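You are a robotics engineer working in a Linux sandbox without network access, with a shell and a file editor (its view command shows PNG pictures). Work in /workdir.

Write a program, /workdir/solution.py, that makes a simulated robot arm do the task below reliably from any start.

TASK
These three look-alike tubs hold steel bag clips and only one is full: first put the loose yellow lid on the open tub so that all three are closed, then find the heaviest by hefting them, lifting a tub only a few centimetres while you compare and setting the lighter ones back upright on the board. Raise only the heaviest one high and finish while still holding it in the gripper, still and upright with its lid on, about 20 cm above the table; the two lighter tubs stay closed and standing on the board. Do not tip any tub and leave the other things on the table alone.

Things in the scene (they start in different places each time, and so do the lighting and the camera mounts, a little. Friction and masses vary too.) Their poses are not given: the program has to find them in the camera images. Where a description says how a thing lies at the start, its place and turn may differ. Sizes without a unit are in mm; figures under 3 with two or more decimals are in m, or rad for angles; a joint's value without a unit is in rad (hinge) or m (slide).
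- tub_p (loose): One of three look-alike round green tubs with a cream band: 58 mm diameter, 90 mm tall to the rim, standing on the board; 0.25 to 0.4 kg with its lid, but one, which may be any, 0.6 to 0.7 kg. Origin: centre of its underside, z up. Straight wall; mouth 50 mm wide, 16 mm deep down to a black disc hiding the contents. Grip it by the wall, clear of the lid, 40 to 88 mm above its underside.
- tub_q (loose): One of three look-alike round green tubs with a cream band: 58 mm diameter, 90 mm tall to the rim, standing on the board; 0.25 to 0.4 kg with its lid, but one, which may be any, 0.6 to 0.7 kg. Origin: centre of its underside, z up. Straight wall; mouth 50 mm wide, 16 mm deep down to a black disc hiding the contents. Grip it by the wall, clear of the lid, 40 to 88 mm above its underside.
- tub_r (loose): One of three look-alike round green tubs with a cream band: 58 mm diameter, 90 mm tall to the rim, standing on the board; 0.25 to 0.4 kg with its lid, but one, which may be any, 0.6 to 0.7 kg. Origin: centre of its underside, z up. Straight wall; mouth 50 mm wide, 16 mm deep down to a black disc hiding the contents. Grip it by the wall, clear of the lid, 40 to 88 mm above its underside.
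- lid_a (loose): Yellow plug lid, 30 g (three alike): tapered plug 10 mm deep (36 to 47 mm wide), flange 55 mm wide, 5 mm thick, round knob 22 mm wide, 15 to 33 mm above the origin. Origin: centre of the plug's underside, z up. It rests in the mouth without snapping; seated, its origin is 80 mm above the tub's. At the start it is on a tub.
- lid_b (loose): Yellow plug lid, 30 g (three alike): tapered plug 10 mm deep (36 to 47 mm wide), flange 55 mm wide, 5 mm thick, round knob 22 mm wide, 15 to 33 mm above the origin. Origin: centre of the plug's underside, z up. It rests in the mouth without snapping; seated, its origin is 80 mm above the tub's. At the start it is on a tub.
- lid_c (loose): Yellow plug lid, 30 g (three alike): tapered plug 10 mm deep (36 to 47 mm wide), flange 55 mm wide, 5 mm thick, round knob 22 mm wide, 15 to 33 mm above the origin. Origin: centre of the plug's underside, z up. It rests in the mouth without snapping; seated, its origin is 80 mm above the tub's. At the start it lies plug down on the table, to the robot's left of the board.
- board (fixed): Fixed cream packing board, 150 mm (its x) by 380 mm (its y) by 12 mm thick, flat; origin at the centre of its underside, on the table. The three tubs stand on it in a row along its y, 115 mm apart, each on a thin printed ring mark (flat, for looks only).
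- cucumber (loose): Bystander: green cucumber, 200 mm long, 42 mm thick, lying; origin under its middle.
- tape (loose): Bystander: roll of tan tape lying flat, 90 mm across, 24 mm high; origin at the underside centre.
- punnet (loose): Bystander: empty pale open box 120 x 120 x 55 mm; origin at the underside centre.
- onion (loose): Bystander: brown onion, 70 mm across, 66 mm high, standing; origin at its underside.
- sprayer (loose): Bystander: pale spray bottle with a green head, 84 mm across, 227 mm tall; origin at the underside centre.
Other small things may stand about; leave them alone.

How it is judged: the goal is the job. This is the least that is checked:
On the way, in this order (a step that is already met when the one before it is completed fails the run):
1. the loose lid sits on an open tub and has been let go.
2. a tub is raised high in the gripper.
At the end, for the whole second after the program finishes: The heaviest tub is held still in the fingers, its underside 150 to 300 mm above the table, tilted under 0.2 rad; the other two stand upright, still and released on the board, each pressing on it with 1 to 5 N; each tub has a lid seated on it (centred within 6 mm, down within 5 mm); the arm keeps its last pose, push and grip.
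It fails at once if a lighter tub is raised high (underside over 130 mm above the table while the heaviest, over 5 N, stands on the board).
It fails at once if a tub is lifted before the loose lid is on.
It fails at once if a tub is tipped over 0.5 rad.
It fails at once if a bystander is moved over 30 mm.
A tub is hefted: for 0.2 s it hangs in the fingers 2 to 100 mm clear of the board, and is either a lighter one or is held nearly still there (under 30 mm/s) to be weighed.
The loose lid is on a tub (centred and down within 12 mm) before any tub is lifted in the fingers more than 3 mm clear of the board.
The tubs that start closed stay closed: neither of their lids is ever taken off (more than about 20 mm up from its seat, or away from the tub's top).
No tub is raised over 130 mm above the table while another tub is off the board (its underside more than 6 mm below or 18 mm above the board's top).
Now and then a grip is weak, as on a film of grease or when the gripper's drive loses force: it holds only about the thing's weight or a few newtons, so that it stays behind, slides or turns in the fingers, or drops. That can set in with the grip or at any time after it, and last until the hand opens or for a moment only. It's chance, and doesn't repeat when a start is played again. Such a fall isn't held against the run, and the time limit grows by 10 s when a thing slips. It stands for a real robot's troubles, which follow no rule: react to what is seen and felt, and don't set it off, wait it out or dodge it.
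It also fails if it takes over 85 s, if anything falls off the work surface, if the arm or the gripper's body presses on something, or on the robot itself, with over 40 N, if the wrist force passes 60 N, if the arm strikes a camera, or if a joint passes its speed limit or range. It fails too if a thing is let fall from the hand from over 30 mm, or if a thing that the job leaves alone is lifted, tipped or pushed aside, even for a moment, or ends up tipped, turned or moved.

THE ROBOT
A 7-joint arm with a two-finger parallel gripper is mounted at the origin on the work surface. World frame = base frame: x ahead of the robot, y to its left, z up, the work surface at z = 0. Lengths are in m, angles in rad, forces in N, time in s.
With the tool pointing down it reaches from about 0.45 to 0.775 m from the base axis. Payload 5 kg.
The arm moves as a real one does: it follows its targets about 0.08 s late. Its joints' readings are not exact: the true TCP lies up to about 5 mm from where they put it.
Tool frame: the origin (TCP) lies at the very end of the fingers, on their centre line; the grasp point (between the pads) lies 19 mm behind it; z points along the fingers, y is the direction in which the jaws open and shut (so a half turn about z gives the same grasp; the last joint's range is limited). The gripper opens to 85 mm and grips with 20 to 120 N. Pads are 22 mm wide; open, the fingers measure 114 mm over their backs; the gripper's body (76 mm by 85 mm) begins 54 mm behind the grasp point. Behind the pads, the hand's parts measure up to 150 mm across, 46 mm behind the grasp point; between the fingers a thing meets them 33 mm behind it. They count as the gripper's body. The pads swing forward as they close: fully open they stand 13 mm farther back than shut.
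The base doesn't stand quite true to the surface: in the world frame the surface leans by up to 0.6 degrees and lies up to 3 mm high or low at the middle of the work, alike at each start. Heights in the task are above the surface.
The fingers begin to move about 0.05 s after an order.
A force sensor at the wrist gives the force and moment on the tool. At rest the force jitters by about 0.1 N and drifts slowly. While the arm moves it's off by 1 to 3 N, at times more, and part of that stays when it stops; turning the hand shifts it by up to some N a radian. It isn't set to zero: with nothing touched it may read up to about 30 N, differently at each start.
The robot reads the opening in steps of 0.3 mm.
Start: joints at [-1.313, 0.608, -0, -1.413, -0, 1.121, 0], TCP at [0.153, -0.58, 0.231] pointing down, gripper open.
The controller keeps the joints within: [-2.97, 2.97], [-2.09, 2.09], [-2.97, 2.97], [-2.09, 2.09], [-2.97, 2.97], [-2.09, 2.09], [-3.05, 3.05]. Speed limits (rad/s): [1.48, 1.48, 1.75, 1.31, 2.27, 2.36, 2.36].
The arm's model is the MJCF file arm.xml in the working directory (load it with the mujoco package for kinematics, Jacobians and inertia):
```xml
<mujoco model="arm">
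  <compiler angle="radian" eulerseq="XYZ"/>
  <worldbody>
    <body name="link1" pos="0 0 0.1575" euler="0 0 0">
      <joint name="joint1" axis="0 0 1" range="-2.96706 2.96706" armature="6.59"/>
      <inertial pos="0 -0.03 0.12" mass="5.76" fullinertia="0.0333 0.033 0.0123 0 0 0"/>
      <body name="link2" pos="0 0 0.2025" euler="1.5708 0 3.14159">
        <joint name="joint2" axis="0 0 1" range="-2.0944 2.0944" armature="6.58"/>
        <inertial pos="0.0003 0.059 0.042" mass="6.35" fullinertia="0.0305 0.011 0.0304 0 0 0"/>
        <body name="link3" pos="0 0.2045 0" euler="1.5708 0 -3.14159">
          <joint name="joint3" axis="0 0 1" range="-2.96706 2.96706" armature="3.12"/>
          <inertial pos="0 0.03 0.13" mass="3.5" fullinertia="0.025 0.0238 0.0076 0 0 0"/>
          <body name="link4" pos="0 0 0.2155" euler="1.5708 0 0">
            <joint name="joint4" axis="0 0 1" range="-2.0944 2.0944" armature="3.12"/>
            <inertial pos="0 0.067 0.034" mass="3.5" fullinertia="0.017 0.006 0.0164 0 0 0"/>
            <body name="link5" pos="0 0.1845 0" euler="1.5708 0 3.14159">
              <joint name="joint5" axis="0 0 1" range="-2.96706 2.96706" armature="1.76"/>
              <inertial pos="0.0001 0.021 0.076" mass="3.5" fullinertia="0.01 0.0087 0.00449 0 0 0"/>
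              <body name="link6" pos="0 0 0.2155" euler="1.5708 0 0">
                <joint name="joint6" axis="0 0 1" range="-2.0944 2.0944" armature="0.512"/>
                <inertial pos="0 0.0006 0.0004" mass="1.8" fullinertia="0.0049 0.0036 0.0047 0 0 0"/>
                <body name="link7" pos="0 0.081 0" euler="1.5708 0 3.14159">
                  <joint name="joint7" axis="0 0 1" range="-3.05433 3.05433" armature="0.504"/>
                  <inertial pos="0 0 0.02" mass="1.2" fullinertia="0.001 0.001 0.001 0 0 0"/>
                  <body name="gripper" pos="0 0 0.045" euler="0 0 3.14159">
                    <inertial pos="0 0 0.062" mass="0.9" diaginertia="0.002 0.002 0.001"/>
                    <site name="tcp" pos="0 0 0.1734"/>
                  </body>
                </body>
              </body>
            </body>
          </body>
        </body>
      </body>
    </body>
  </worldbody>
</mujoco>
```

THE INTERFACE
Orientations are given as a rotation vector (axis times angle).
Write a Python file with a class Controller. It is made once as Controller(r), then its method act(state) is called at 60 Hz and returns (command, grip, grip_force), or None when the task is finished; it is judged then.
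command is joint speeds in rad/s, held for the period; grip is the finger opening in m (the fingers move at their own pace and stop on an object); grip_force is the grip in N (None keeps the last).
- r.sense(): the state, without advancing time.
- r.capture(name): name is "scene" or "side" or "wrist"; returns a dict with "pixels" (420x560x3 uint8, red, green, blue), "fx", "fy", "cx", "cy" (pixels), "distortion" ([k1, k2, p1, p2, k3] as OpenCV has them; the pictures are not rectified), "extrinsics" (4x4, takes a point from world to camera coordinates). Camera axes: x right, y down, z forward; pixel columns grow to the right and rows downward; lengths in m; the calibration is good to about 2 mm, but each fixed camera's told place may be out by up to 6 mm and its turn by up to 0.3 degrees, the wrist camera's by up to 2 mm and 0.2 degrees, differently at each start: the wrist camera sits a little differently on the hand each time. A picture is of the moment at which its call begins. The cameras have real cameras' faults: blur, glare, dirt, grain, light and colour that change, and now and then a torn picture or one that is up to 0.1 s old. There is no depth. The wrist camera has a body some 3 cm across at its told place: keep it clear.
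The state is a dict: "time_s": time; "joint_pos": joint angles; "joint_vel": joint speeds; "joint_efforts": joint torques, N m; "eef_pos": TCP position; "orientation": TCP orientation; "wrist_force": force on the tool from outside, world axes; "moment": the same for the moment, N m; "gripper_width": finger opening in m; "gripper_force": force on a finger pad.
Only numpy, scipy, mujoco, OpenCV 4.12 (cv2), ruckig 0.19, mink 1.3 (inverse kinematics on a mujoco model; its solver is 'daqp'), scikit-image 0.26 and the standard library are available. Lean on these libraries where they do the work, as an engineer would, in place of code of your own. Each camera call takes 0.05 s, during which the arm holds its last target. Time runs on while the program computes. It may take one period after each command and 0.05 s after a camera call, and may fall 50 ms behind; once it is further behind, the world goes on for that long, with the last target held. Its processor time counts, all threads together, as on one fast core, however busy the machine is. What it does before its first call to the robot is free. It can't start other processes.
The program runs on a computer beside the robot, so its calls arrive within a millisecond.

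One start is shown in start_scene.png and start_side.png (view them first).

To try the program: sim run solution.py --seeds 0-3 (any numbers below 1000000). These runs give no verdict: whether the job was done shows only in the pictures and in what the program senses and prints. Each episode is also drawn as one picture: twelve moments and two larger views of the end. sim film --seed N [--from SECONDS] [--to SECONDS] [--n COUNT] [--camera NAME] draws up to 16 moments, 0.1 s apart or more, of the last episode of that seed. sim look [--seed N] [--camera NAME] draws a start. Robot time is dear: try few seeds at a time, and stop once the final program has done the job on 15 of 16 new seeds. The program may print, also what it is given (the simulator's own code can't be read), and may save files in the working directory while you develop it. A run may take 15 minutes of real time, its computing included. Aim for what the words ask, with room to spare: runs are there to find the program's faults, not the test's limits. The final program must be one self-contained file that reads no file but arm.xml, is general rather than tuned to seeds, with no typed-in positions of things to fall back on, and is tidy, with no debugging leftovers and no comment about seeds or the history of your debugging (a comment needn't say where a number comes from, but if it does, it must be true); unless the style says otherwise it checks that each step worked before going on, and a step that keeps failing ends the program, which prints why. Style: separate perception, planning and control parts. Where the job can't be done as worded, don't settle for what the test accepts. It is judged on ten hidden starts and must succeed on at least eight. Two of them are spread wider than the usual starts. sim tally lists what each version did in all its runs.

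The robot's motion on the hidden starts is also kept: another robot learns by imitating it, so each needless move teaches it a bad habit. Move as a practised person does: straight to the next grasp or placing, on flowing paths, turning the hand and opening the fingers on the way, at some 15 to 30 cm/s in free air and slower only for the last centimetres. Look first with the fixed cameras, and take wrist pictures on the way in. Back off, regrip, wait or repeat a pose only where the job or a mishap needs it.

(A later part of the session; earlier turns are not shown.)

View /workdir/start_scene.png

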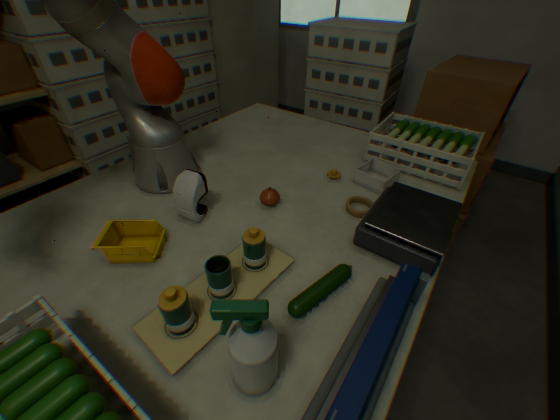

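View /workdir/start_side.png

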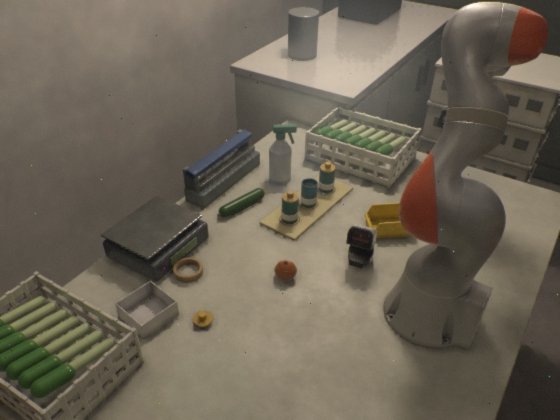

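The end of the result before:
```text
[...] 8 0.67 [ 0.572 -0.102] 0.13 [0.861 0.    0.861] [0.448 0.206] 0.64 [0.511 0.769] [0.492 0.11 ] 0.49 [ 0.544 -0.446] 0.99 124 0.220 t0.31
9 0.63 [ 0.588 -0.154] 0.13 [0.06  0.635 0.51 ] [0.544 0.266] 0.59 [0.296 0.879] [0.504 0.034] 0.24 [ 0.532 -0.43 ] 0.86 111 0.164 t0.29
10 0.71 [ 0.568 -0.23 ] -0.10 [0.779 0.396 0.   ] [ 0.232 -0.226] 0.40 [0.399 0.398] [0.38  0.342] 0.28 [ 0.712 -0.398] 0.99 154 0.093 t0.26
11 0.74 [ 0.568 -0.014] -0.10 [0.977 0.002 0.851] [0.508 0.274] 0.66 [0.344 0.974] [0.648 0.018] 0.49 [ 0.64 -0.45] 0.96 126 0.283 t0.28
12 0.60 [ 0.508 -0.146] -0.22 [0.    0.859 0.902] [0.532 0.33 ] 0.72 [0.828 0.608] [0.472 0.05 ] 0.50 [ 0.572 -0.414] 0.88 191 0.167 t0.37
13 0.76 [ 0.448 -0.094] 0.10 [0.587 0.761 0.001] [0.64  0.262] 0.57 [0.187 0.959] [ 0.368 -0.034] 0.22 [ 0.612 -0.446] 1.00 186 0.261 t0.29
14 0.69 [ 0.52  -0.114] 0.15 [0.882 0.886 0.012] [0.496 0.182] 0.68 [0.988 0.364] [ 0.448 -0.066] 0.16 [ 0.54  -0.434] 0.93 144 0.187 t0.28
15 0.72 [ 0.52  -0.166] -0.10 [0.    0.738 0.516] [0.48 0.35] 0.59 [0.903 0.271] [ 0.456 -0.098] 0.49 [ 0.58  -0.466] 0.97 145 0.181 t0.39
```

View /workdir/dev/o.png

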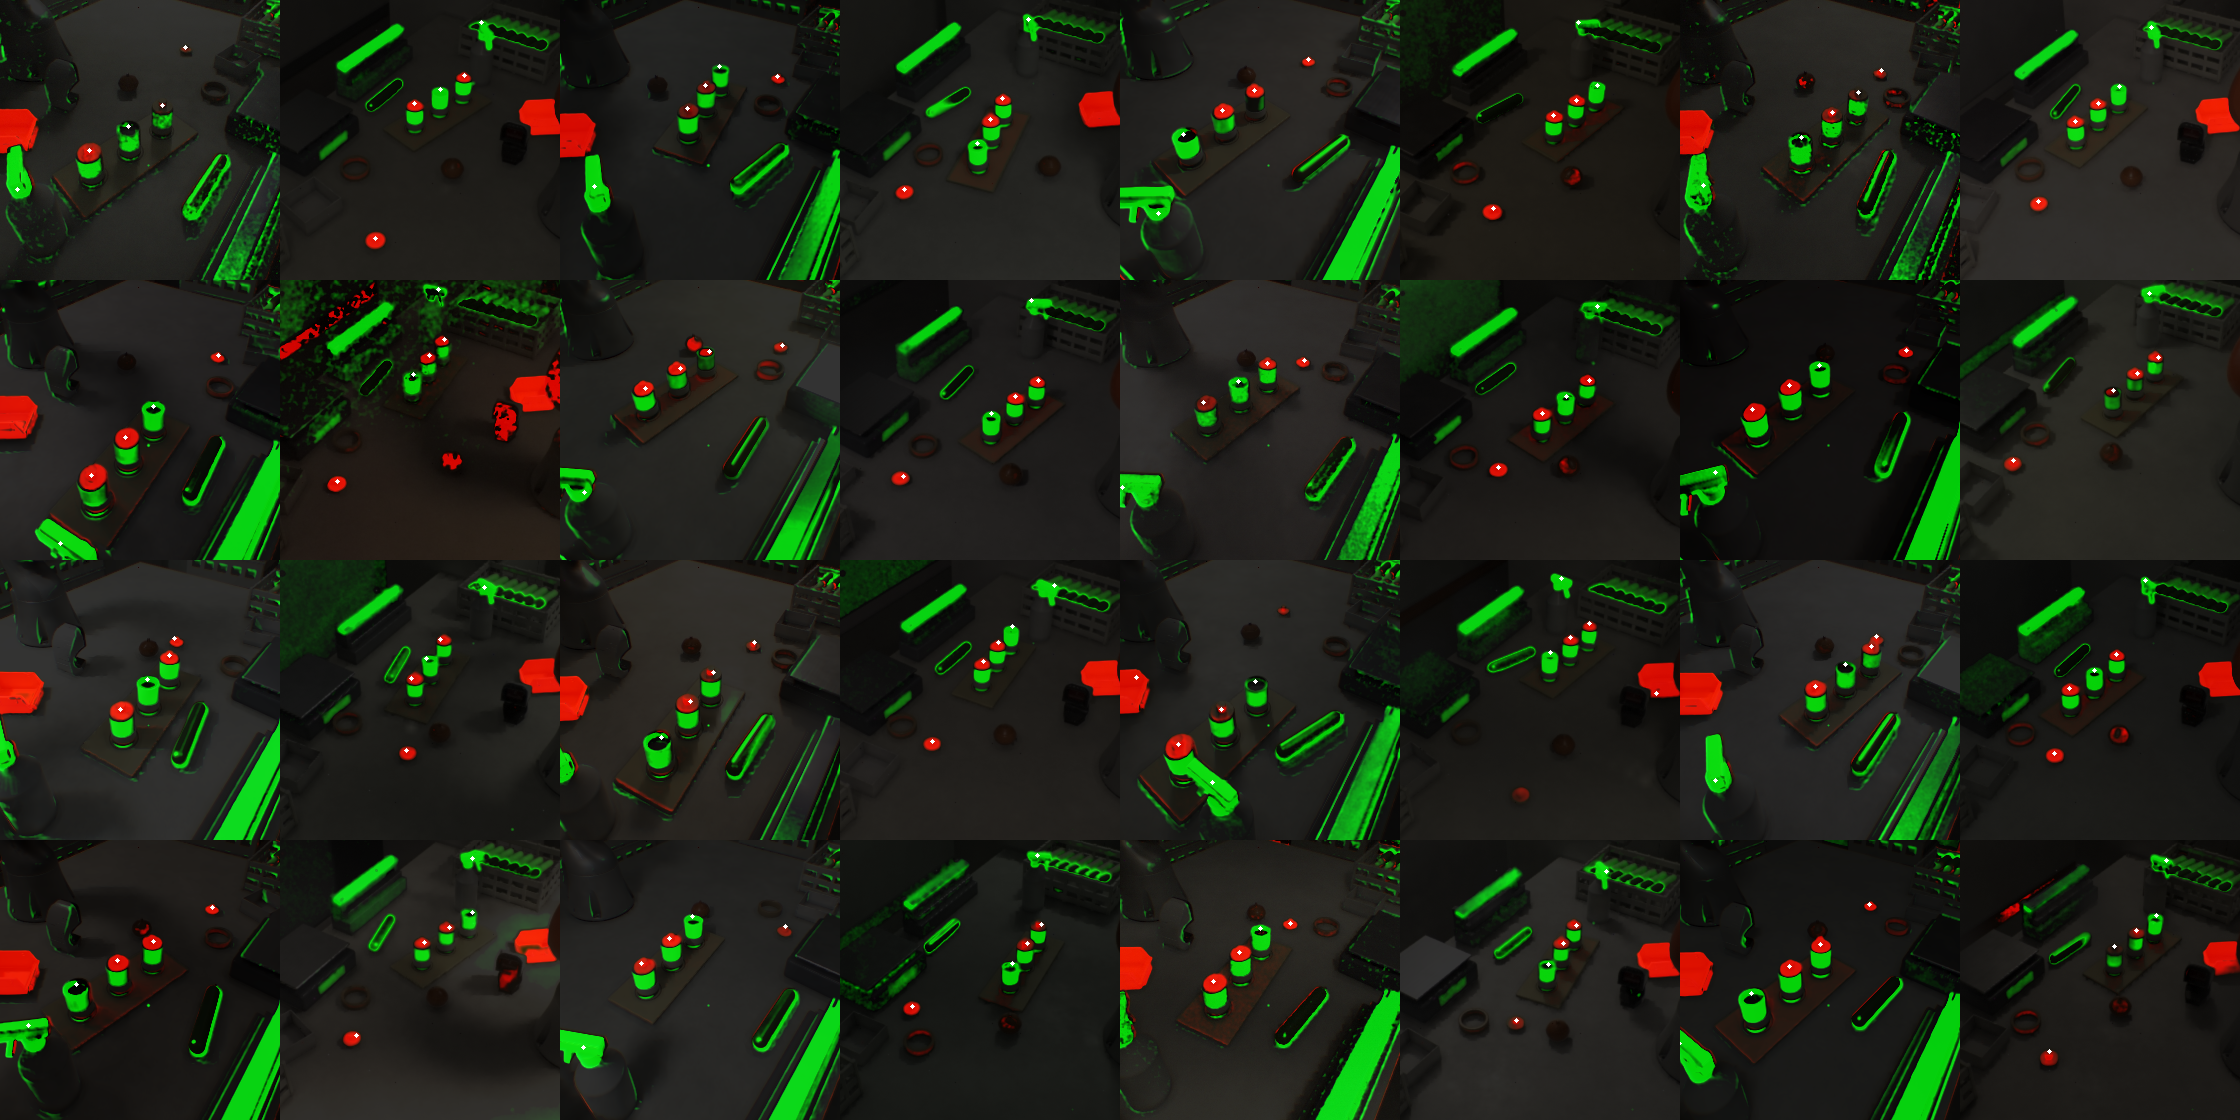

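```bash
cd /workdir; cat > dev/probe.py <<'E'
import sys; sys.path.insert(0,'dev')
import numpy as np, pickle, mujoco, mink, os, perc
from scipy.spatial.transform import Rotation as Ro
DT=1/60
class Controller:
    def __init__(s,r):
        s.m=mujoco.MjModel.from_xml_path('arm.xml'); s.c=mink.Configuration(s.m)
        s.t=mink.FrameTask('tcp','site',1.,.5); s.p=mink.PostureTask(s.m,cost=[1e-4,1e-4,.05,1e-4,1e-4,1e-4,1e-4])
        s.r=r; s.g=s.run(); s.log=[]; s.pics=[]; s.grip=.085
    def act(s,st):
        s.st=st
        v=next(s.g,None)
        if v is None:
            k=len([f for f in os.listdir('data') if f.startswith('p')])
            pickle.dump((s.log,s.pics),open('data/p%d.pkl'%k,'wb')); return None
        s.log.append(dict(st,v=v,qc=s.c.q.copy(),pose=s.pose.copy()))
        return v,s.grip,40
    def step(s,p):
        s.pose=p
        R=Ro.from_euler('xz',[np.pi,p[3]]).as_matrix()
        s.t.set_target(mink.SE3.from_rotation_and_translation(mink.SO3.from_matrix(R),p[:3]))
        v=mink.solve_ik(s.c,[s.t,s.p],DT,'daqp',1e-6); s.c.integrate_inplace(v,DT); return v
    def pic(s,tag,P):
        st=s.r.sense(); s.pics.append((tag,P,st,s.r.capture('wrist')))
    def go(s,g,T,pics=(),tag=None,P=None):
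        cyl=lambda p:np.array([np.hypot(*p[:2]),np.arctan2(p[1],p[0]),p[2],p[3]])
        a,b=cyl(s.pose),cyl(g); n=int(T*60); at=[int(u*n) for u in pics]
        for i in range(1,n+1):
            u=i/n; c=a+(b-a)*u**3*(10-15*u+6*u*u)
            if i in at: s.pic(tag,P)
            yield s.step(np.array([c[0]*np.cos(c[1]),c[0]*np.sin(c[1]),c[2],c[3]]))
    def run(s):
        vs=[perc.View(s.r.capture(n)) for n in('scene','side')]
        q,xy,yaw,y=perc.tubs(vs); l=perc.lid(vs,xy)[0]; o=y.argmin()
        s.c.update(s.st['joint_pos']); s.p.set_target(s.st['joint_pos']); s.pose=np.r_[s.st['eef_pos'],-1.313]
        yield from s.go(np.r_[.3,-.45,.3,-1.],1.2)
        ly=np.arctan2(l[1],l[0]); s.grip=.05
        yield from s.go(np.r_[l,.3,ly],4,(.45,.55),'pass',xy)
        yield from s.go(np.r_[l,.06,ly],2,(.4,.5,.6,.75),'lid',l)
        yield from s.go(s.pose,.8,(.9,),'lid',l)
        yield from s.go(np.r_[l,.2,ly],1)
        yield from s.go(np.r_[xy[o],.2,0],2,(.6,.8,.99),'open',xy); s.grip=.085
        yield from s.go(np.r_[xy[o],.15,0],1,(.99,),'open',xy)
        yield from s.go(s.pose,.8)
        for k in range(2):
            yield from s.go(s.pose+[0,0,.02,0],.6)
            yield from s.go(s.pose,.8)
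            yield from s.go(s.pose-[0,0,.02,0],.6)
            yield from s.go(s.pose,.8)
        yield from s.go(np.r_[xy[(o+1)%3],.15,0],1.5,(.5,.8,.99),'tub',xy)
E
sim run dev/probe.py --seeds 0-1
cat > dev/pv.py <<'E'
import pickle,cv2,numpy as np
ims=[]
for k in (0,1):
    log,pics=pickle.load(open(f'data/p{k}.pkl','rb'))
    ims+=[pics[i][3]['pixels'] for i in (1,3,5,6,7,9,10,13)]
cv2.imwrite('dev/o.png',np.vstack([np.hstack(ims[i*4:i*4+4]) for i in range(4)])[...,::-1])
E
python dev/pv.py; python -c "import matplotlib"
```

View /workdir/dev/o.png

```text
seed 0: ran (22.21 s, 0.21 s of it while the program computed)
  peaks (forces smoothed over 0.04 s; joint_speed as a share of its limit): {'wrist_N': 9.91, 'joint_speed': 0.66}
seed 1: ran (22.27 s, 0.27 s of it while the program computed)
  peaks (forces smoothed over 0.04 s; joint_speed as a share of its limit): {'wrist_N': 7.81, 'joint_speed': 0.48}
seed 0 drawn, picture: /workdir/pics/film_18_0.png
seed 1 drawn, picture: /workdir/pics/film_18_1.png
2 run
Traceback (most recent call last):
  File "<string>", line 1, in <module>
    import matplotlib
ModuleNotFoundError: No module named 'matplotlib'
```

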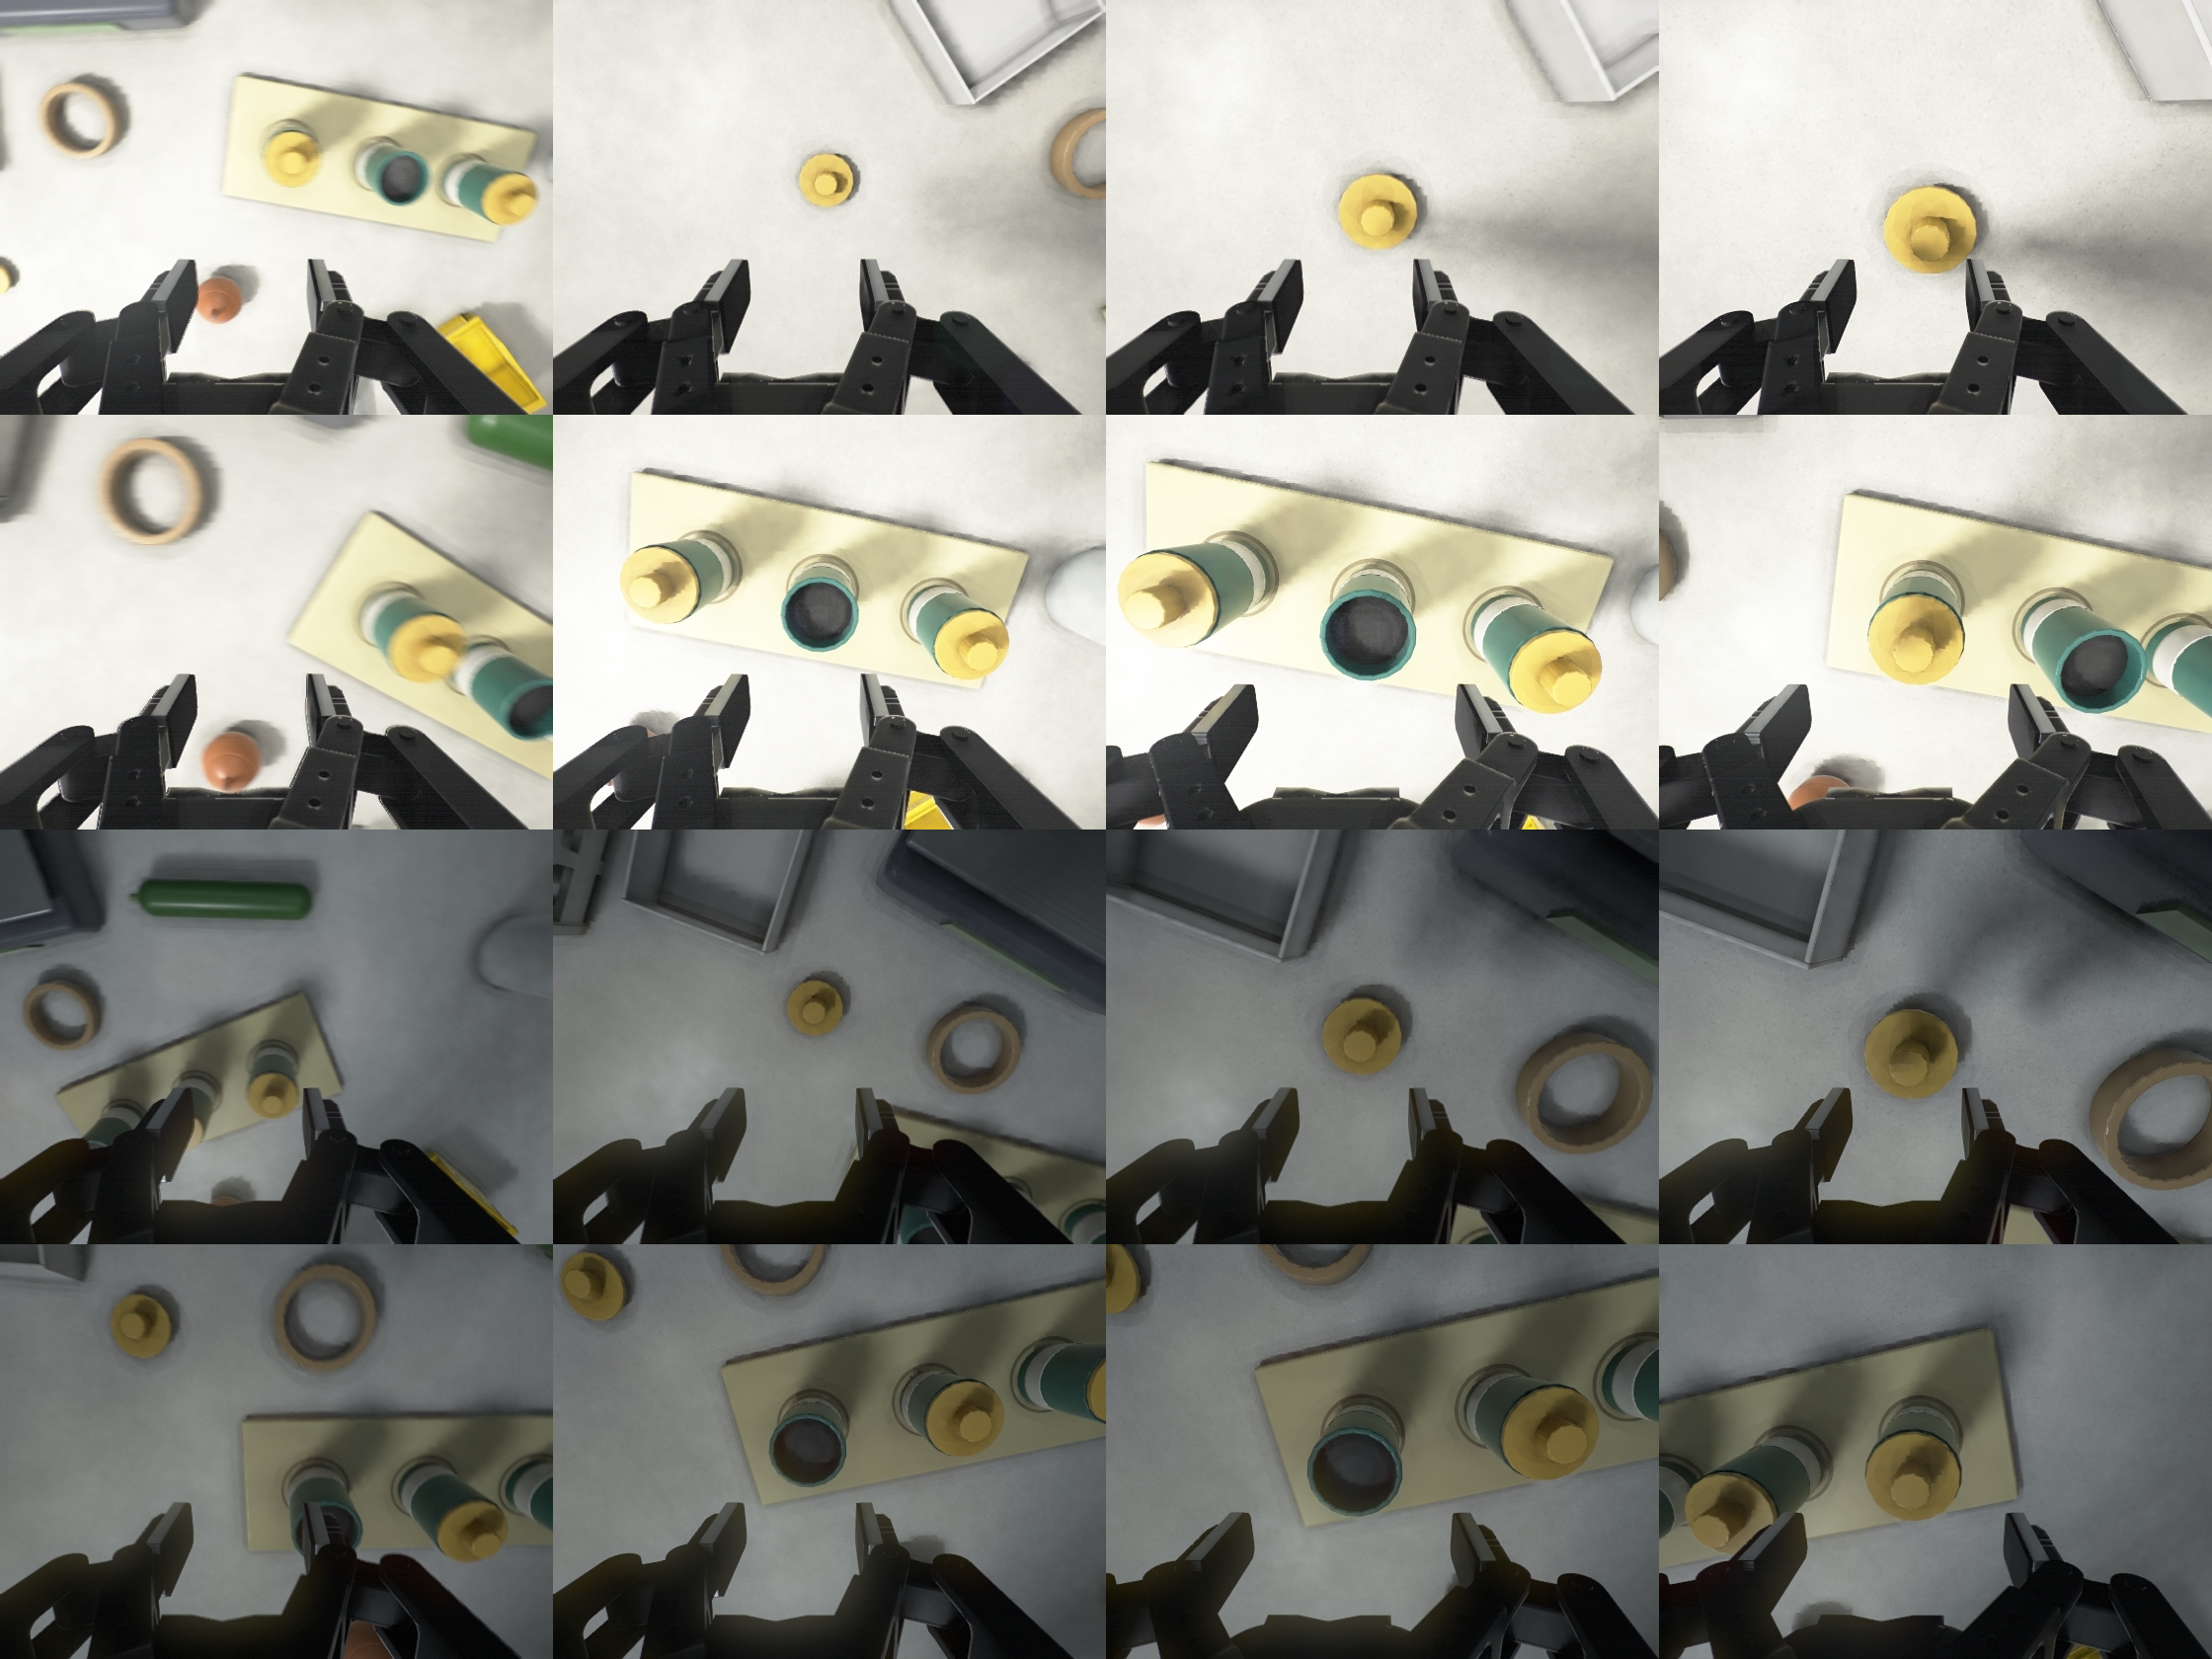

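```bash
cd /workdir; cat > dev/plot.py <<'E'
import cv2,numpy as np
def plot(t,rows,fn,W=1700,H=190):
    out=[]
    for name,Y in rows:
        Y=np.asarray(Y,float).reshape(len(t),-1); im=np.full((H,W,3),255,'u1'); lo,hi=Y.min(),Y.max()+1e-9
        X=((t-t[0])/(t[-1]-t[0])*(W-70)+60)
        for s in range(int(np.ceil(t[0])),int(t[-1])+1):
            x=int((s-t[0])/(t[-1]-t[0])*(W-70)+60); cv2.line(im,(x,0),(x,H),(225,)*3); cv2.putText(im,str(s),(x,H-3),0,.35,(0,0,0))
        for v in np.linspace(lo,hi,5):
            y=int(H-12-(v-lo)/(hi-lo)*(H-24)); cv2.line(im,(60,y),(W,y),(225,)*3); cv2.putText(im,'%.3f'%v,(0,y+4),0,.4,(0,0,0))
        for y,c in zip(Y.T,[(0,0,220),(0,160,0),(220,0,0),(0,0,0),(200,0,200),(0,160,200),(160,160,0)]):
            cv2.polylines(im,[np.c_[X,H-12-(y-lo)/(hi-lo)*(H-24)].astype('i4')],False,c,1,16)
        cv2.putText(im,name,(70,14),0,.5,(0,0,0)); out.append(im)
    cv2.imwrite(fn,np.vstack(out))
E
cat > dev/pl.py <<'E'
import pickle,numpy as np
from plot import plot
for k in (0,1):
    log,pics=pickle.load(open(f'data/p{k}.pkl','rb'))
    g=lambda n:np.array([l[n] for l in log]); t=g('time_s')
    F=g('wrist_force');F=F-F[0]; P=g('eef_pos'); M=g('moment')
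    plot(t,[('F',F),('Fz',F[:,2]),('M',M-M[0]),('z',P[:,2]),('speed',np.linalg.norm(np.gradient(P,t,axis=0),axis=1)),('err',np.clip(P-g('pose')[:,:3],-.003,.003)),('tau',g('joint_efforts')[:,[1,3]]-g('joint_efforts')[-200,[1,3]])],f'dev/l{k}.png')
E
python dev/pl.py
```

View /workdir/dev/l0.png

View /workdir/dev/l1.png

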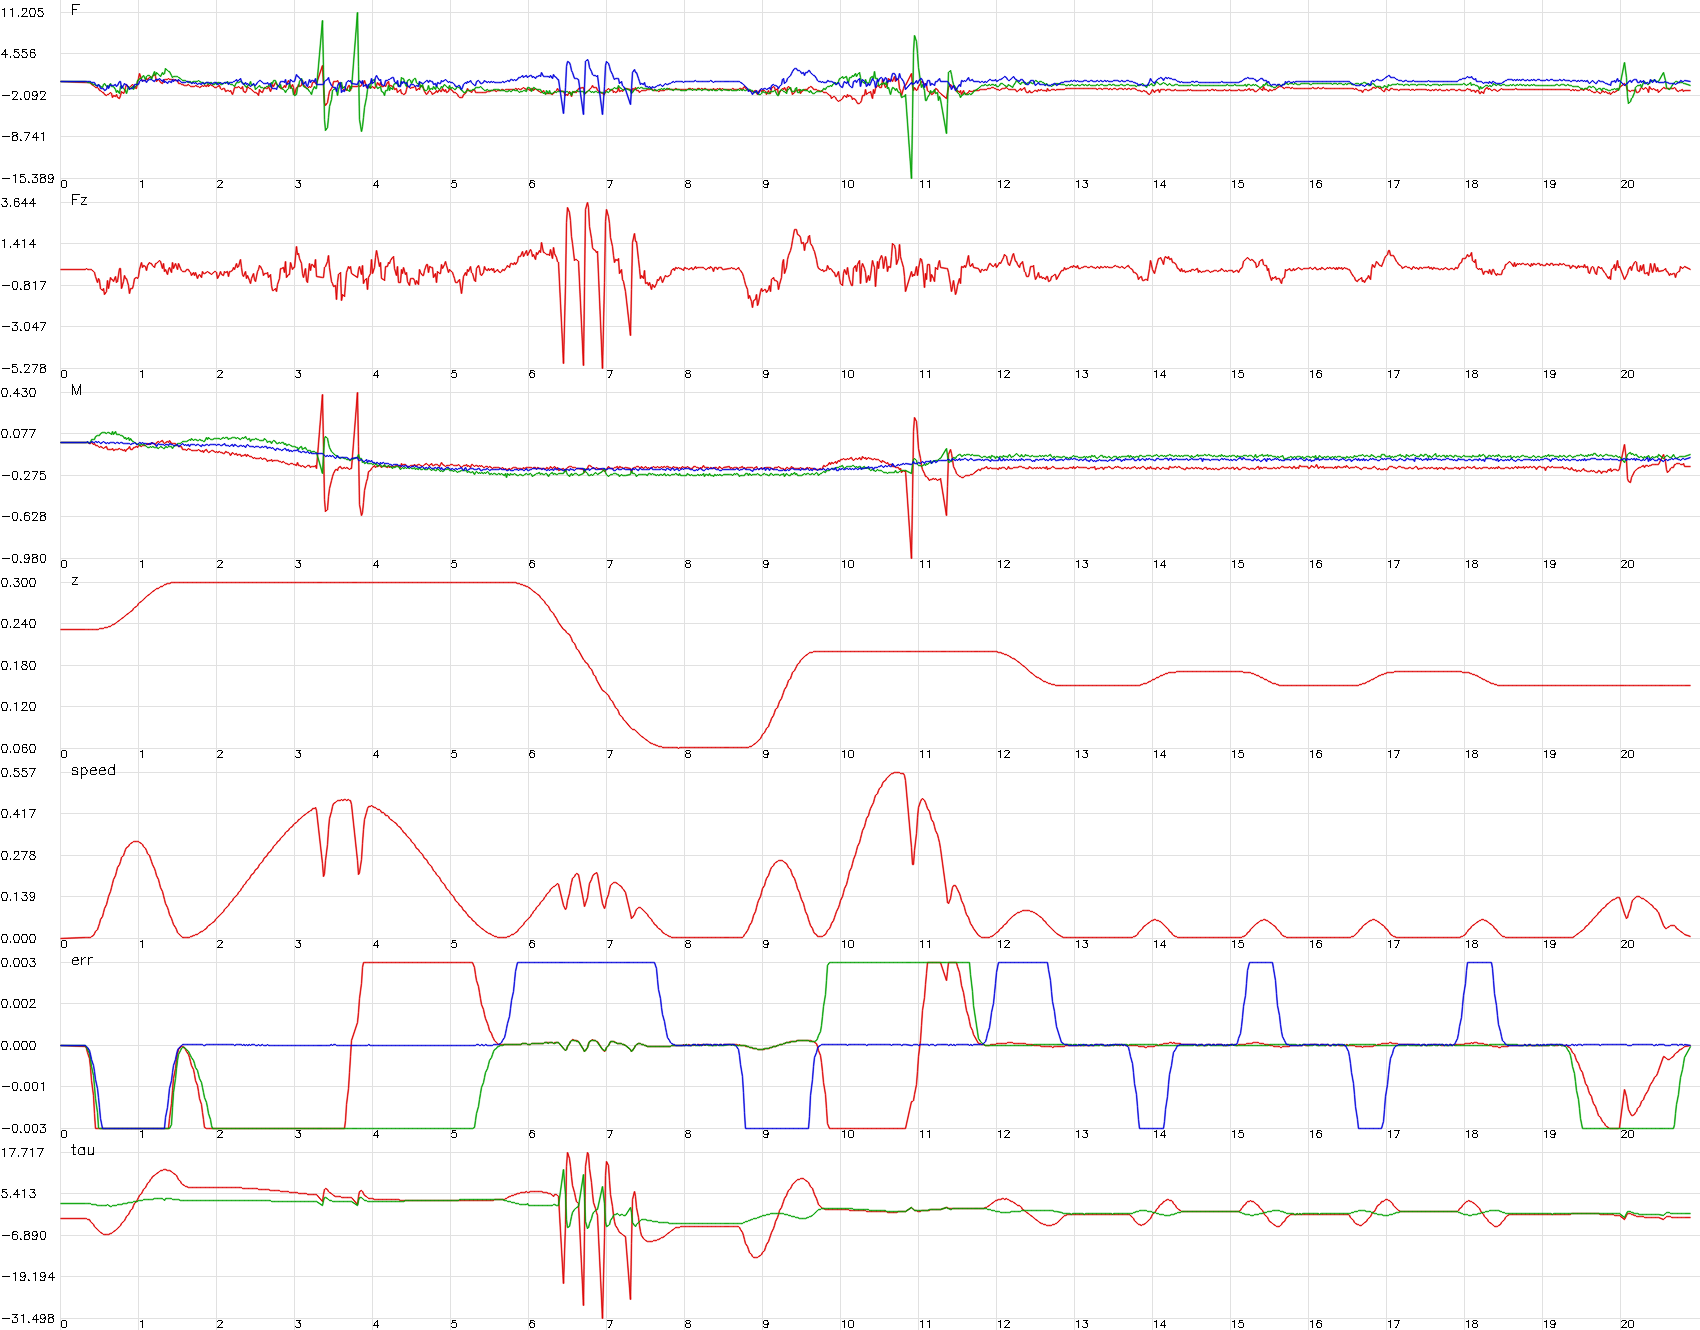

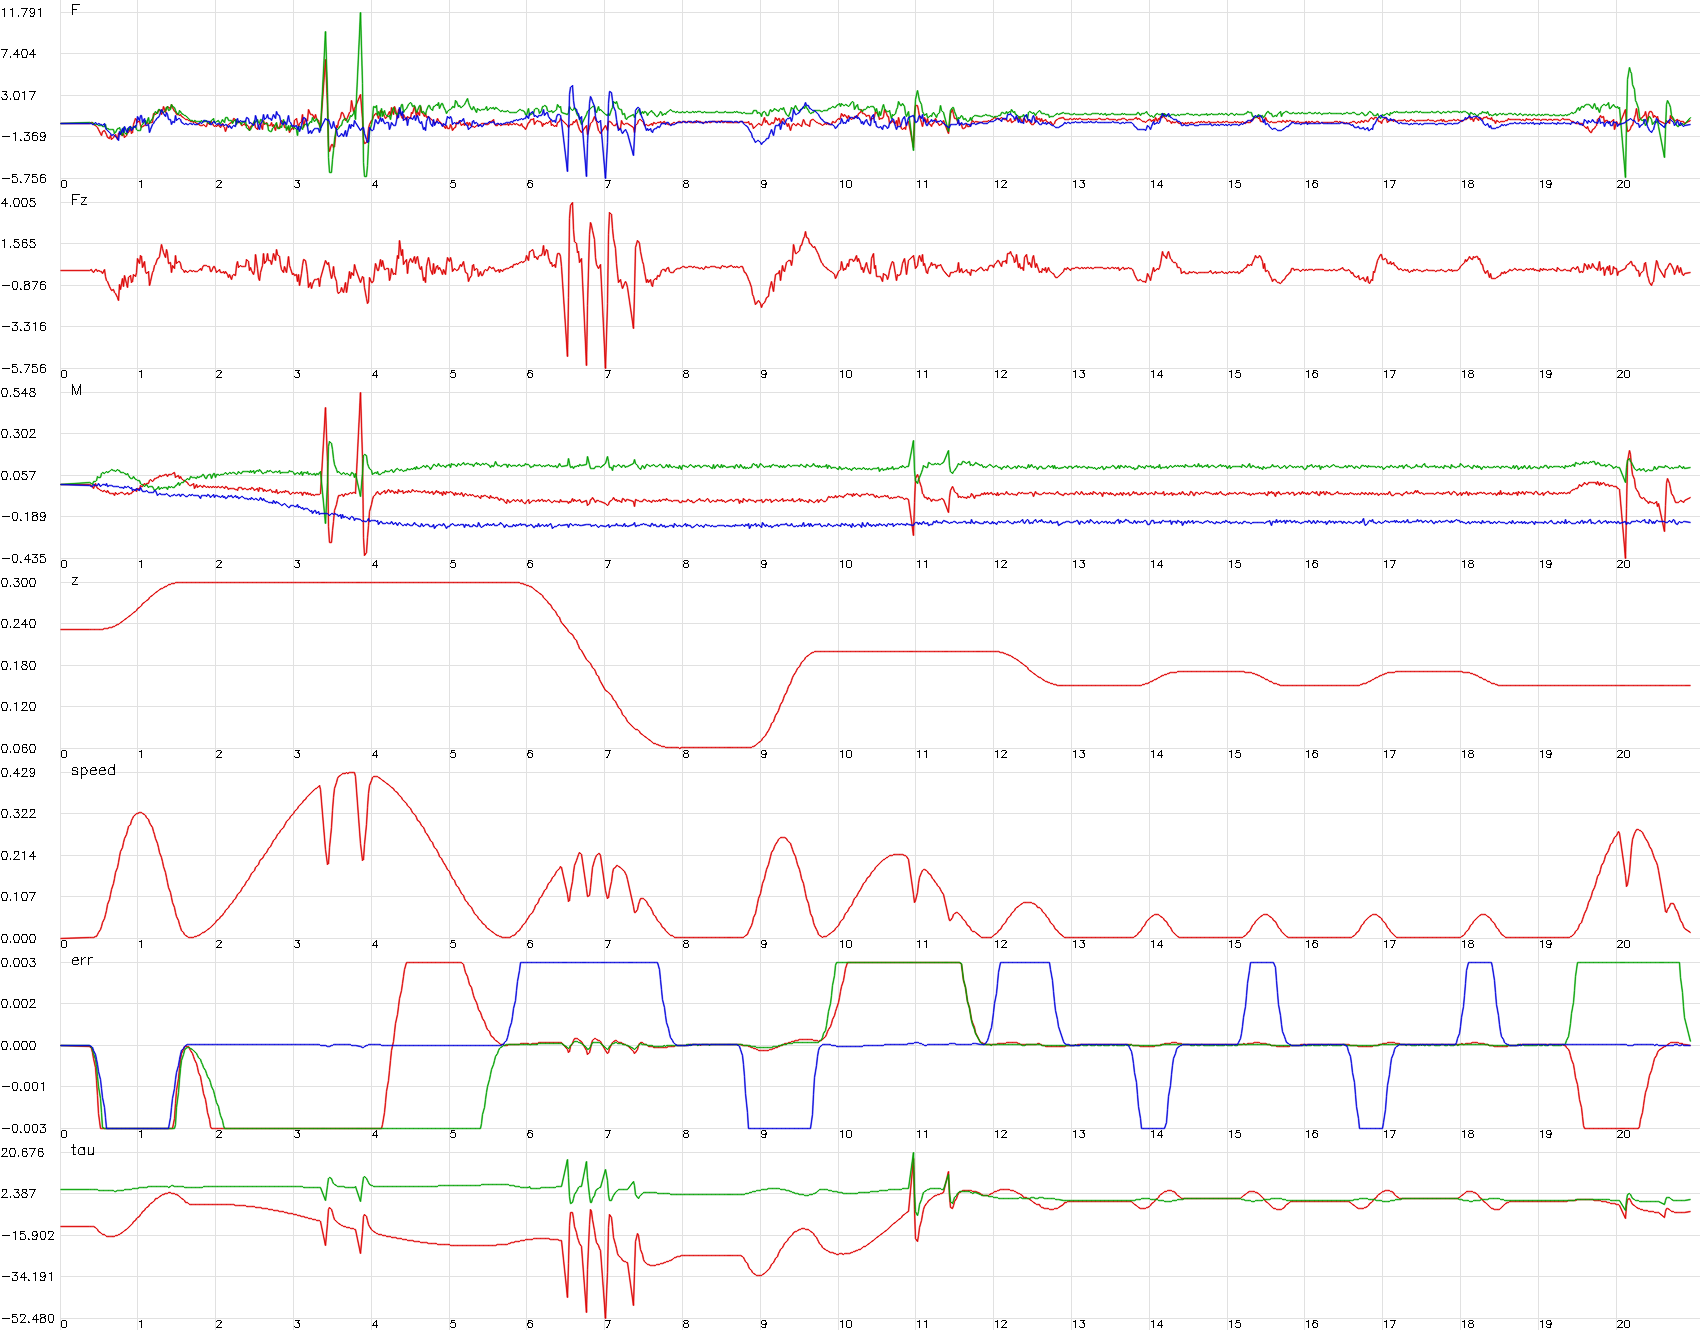

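```bash
cd /workdir; cat > dev/srv.py <<'E'
import pickle,numpy as np,cv2,perc
from scipy import signal,optimize
np.set_printoptions(precision=3,suppress=True,linewidth=200)
log,pics=pickle.load(open('data/p0.pkl','rb'))
g=lambda n:np.array([l[n] for l in log]); t=g('time_s')
i=np.argmax(np.diff(t)*(t[:-1]>3)*(t[:-1]<3.5))
print(np.c_[t,g('v')[:,0],g('joint_vel')[:,0],g('qc')[:,0]-g('joint_pos')[:,0]][i-3:i+14])
o=[]
for k in (0,1):
    log,pics=pickle.load(open(f'data/p{k}.pkl','rb'))
    for i in (4,6,9,10,13):
        tag,P,st,sh=pics[i]; v=perc.View(sh)
        X,Y=np.meshgrid(np.arange(.05,-.05,-.0003),np.arange(.05,-.05,-.0003),indexing='ij')
        p=st['eef_pos']; z={'lid':.015,'open':.102,'tub':.107}[tag]
        G=np.dstack([X+p[0],Y+p[1],0*X+z]); im=v.sample(v.pixels,G); im=np.clip(im*(220/np.percentile(im,95)),0,255)
        f=lambda m:np.dstack([cv2.normalize(v.sample(m,G),None,0,255,32)]*3)
        o.append(np.vstack([im,f(-v.a),f(v.b)]).astype('u1'))
cv2.imwrite('dev/o.png',cv2.resize(np.hstack(o),None,fx=.6,fy=.6,interpolation=3)[...,::-1])
E
python dev/srv.py
```

View /workdir/dev/o.png

```text
[[3.242 0.805 0.783 0.073]
 [3.258 0.808 0.787 0.073]
 [3.275 0.811 0.792 0.073]
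 [3.292 0.814 0.795 0.074]
 [3.358 0.817 0.412 0.042]
 [3.375 0.82  0.351 0.05 ]
 [3.392 0.822 0.409 0.057]
 [3.408 0.824 0.507 0.063]
 [3.425 0.826 0.599 0.067]
 [3.442 0.827 0.672 0.071]
 [3.458 0.829 0.726 0.073]
 [3.475 0.83  0.761 0.074]
 [3.492 0.831 0.789 0.075]
 [3.508 0.832 0.805 0.076]
 [3.525 0.832 0.814 0.076]
 [3.542 0.832 0.822 0.076]
 [3.558 0.832 0.825 0.076]]
```

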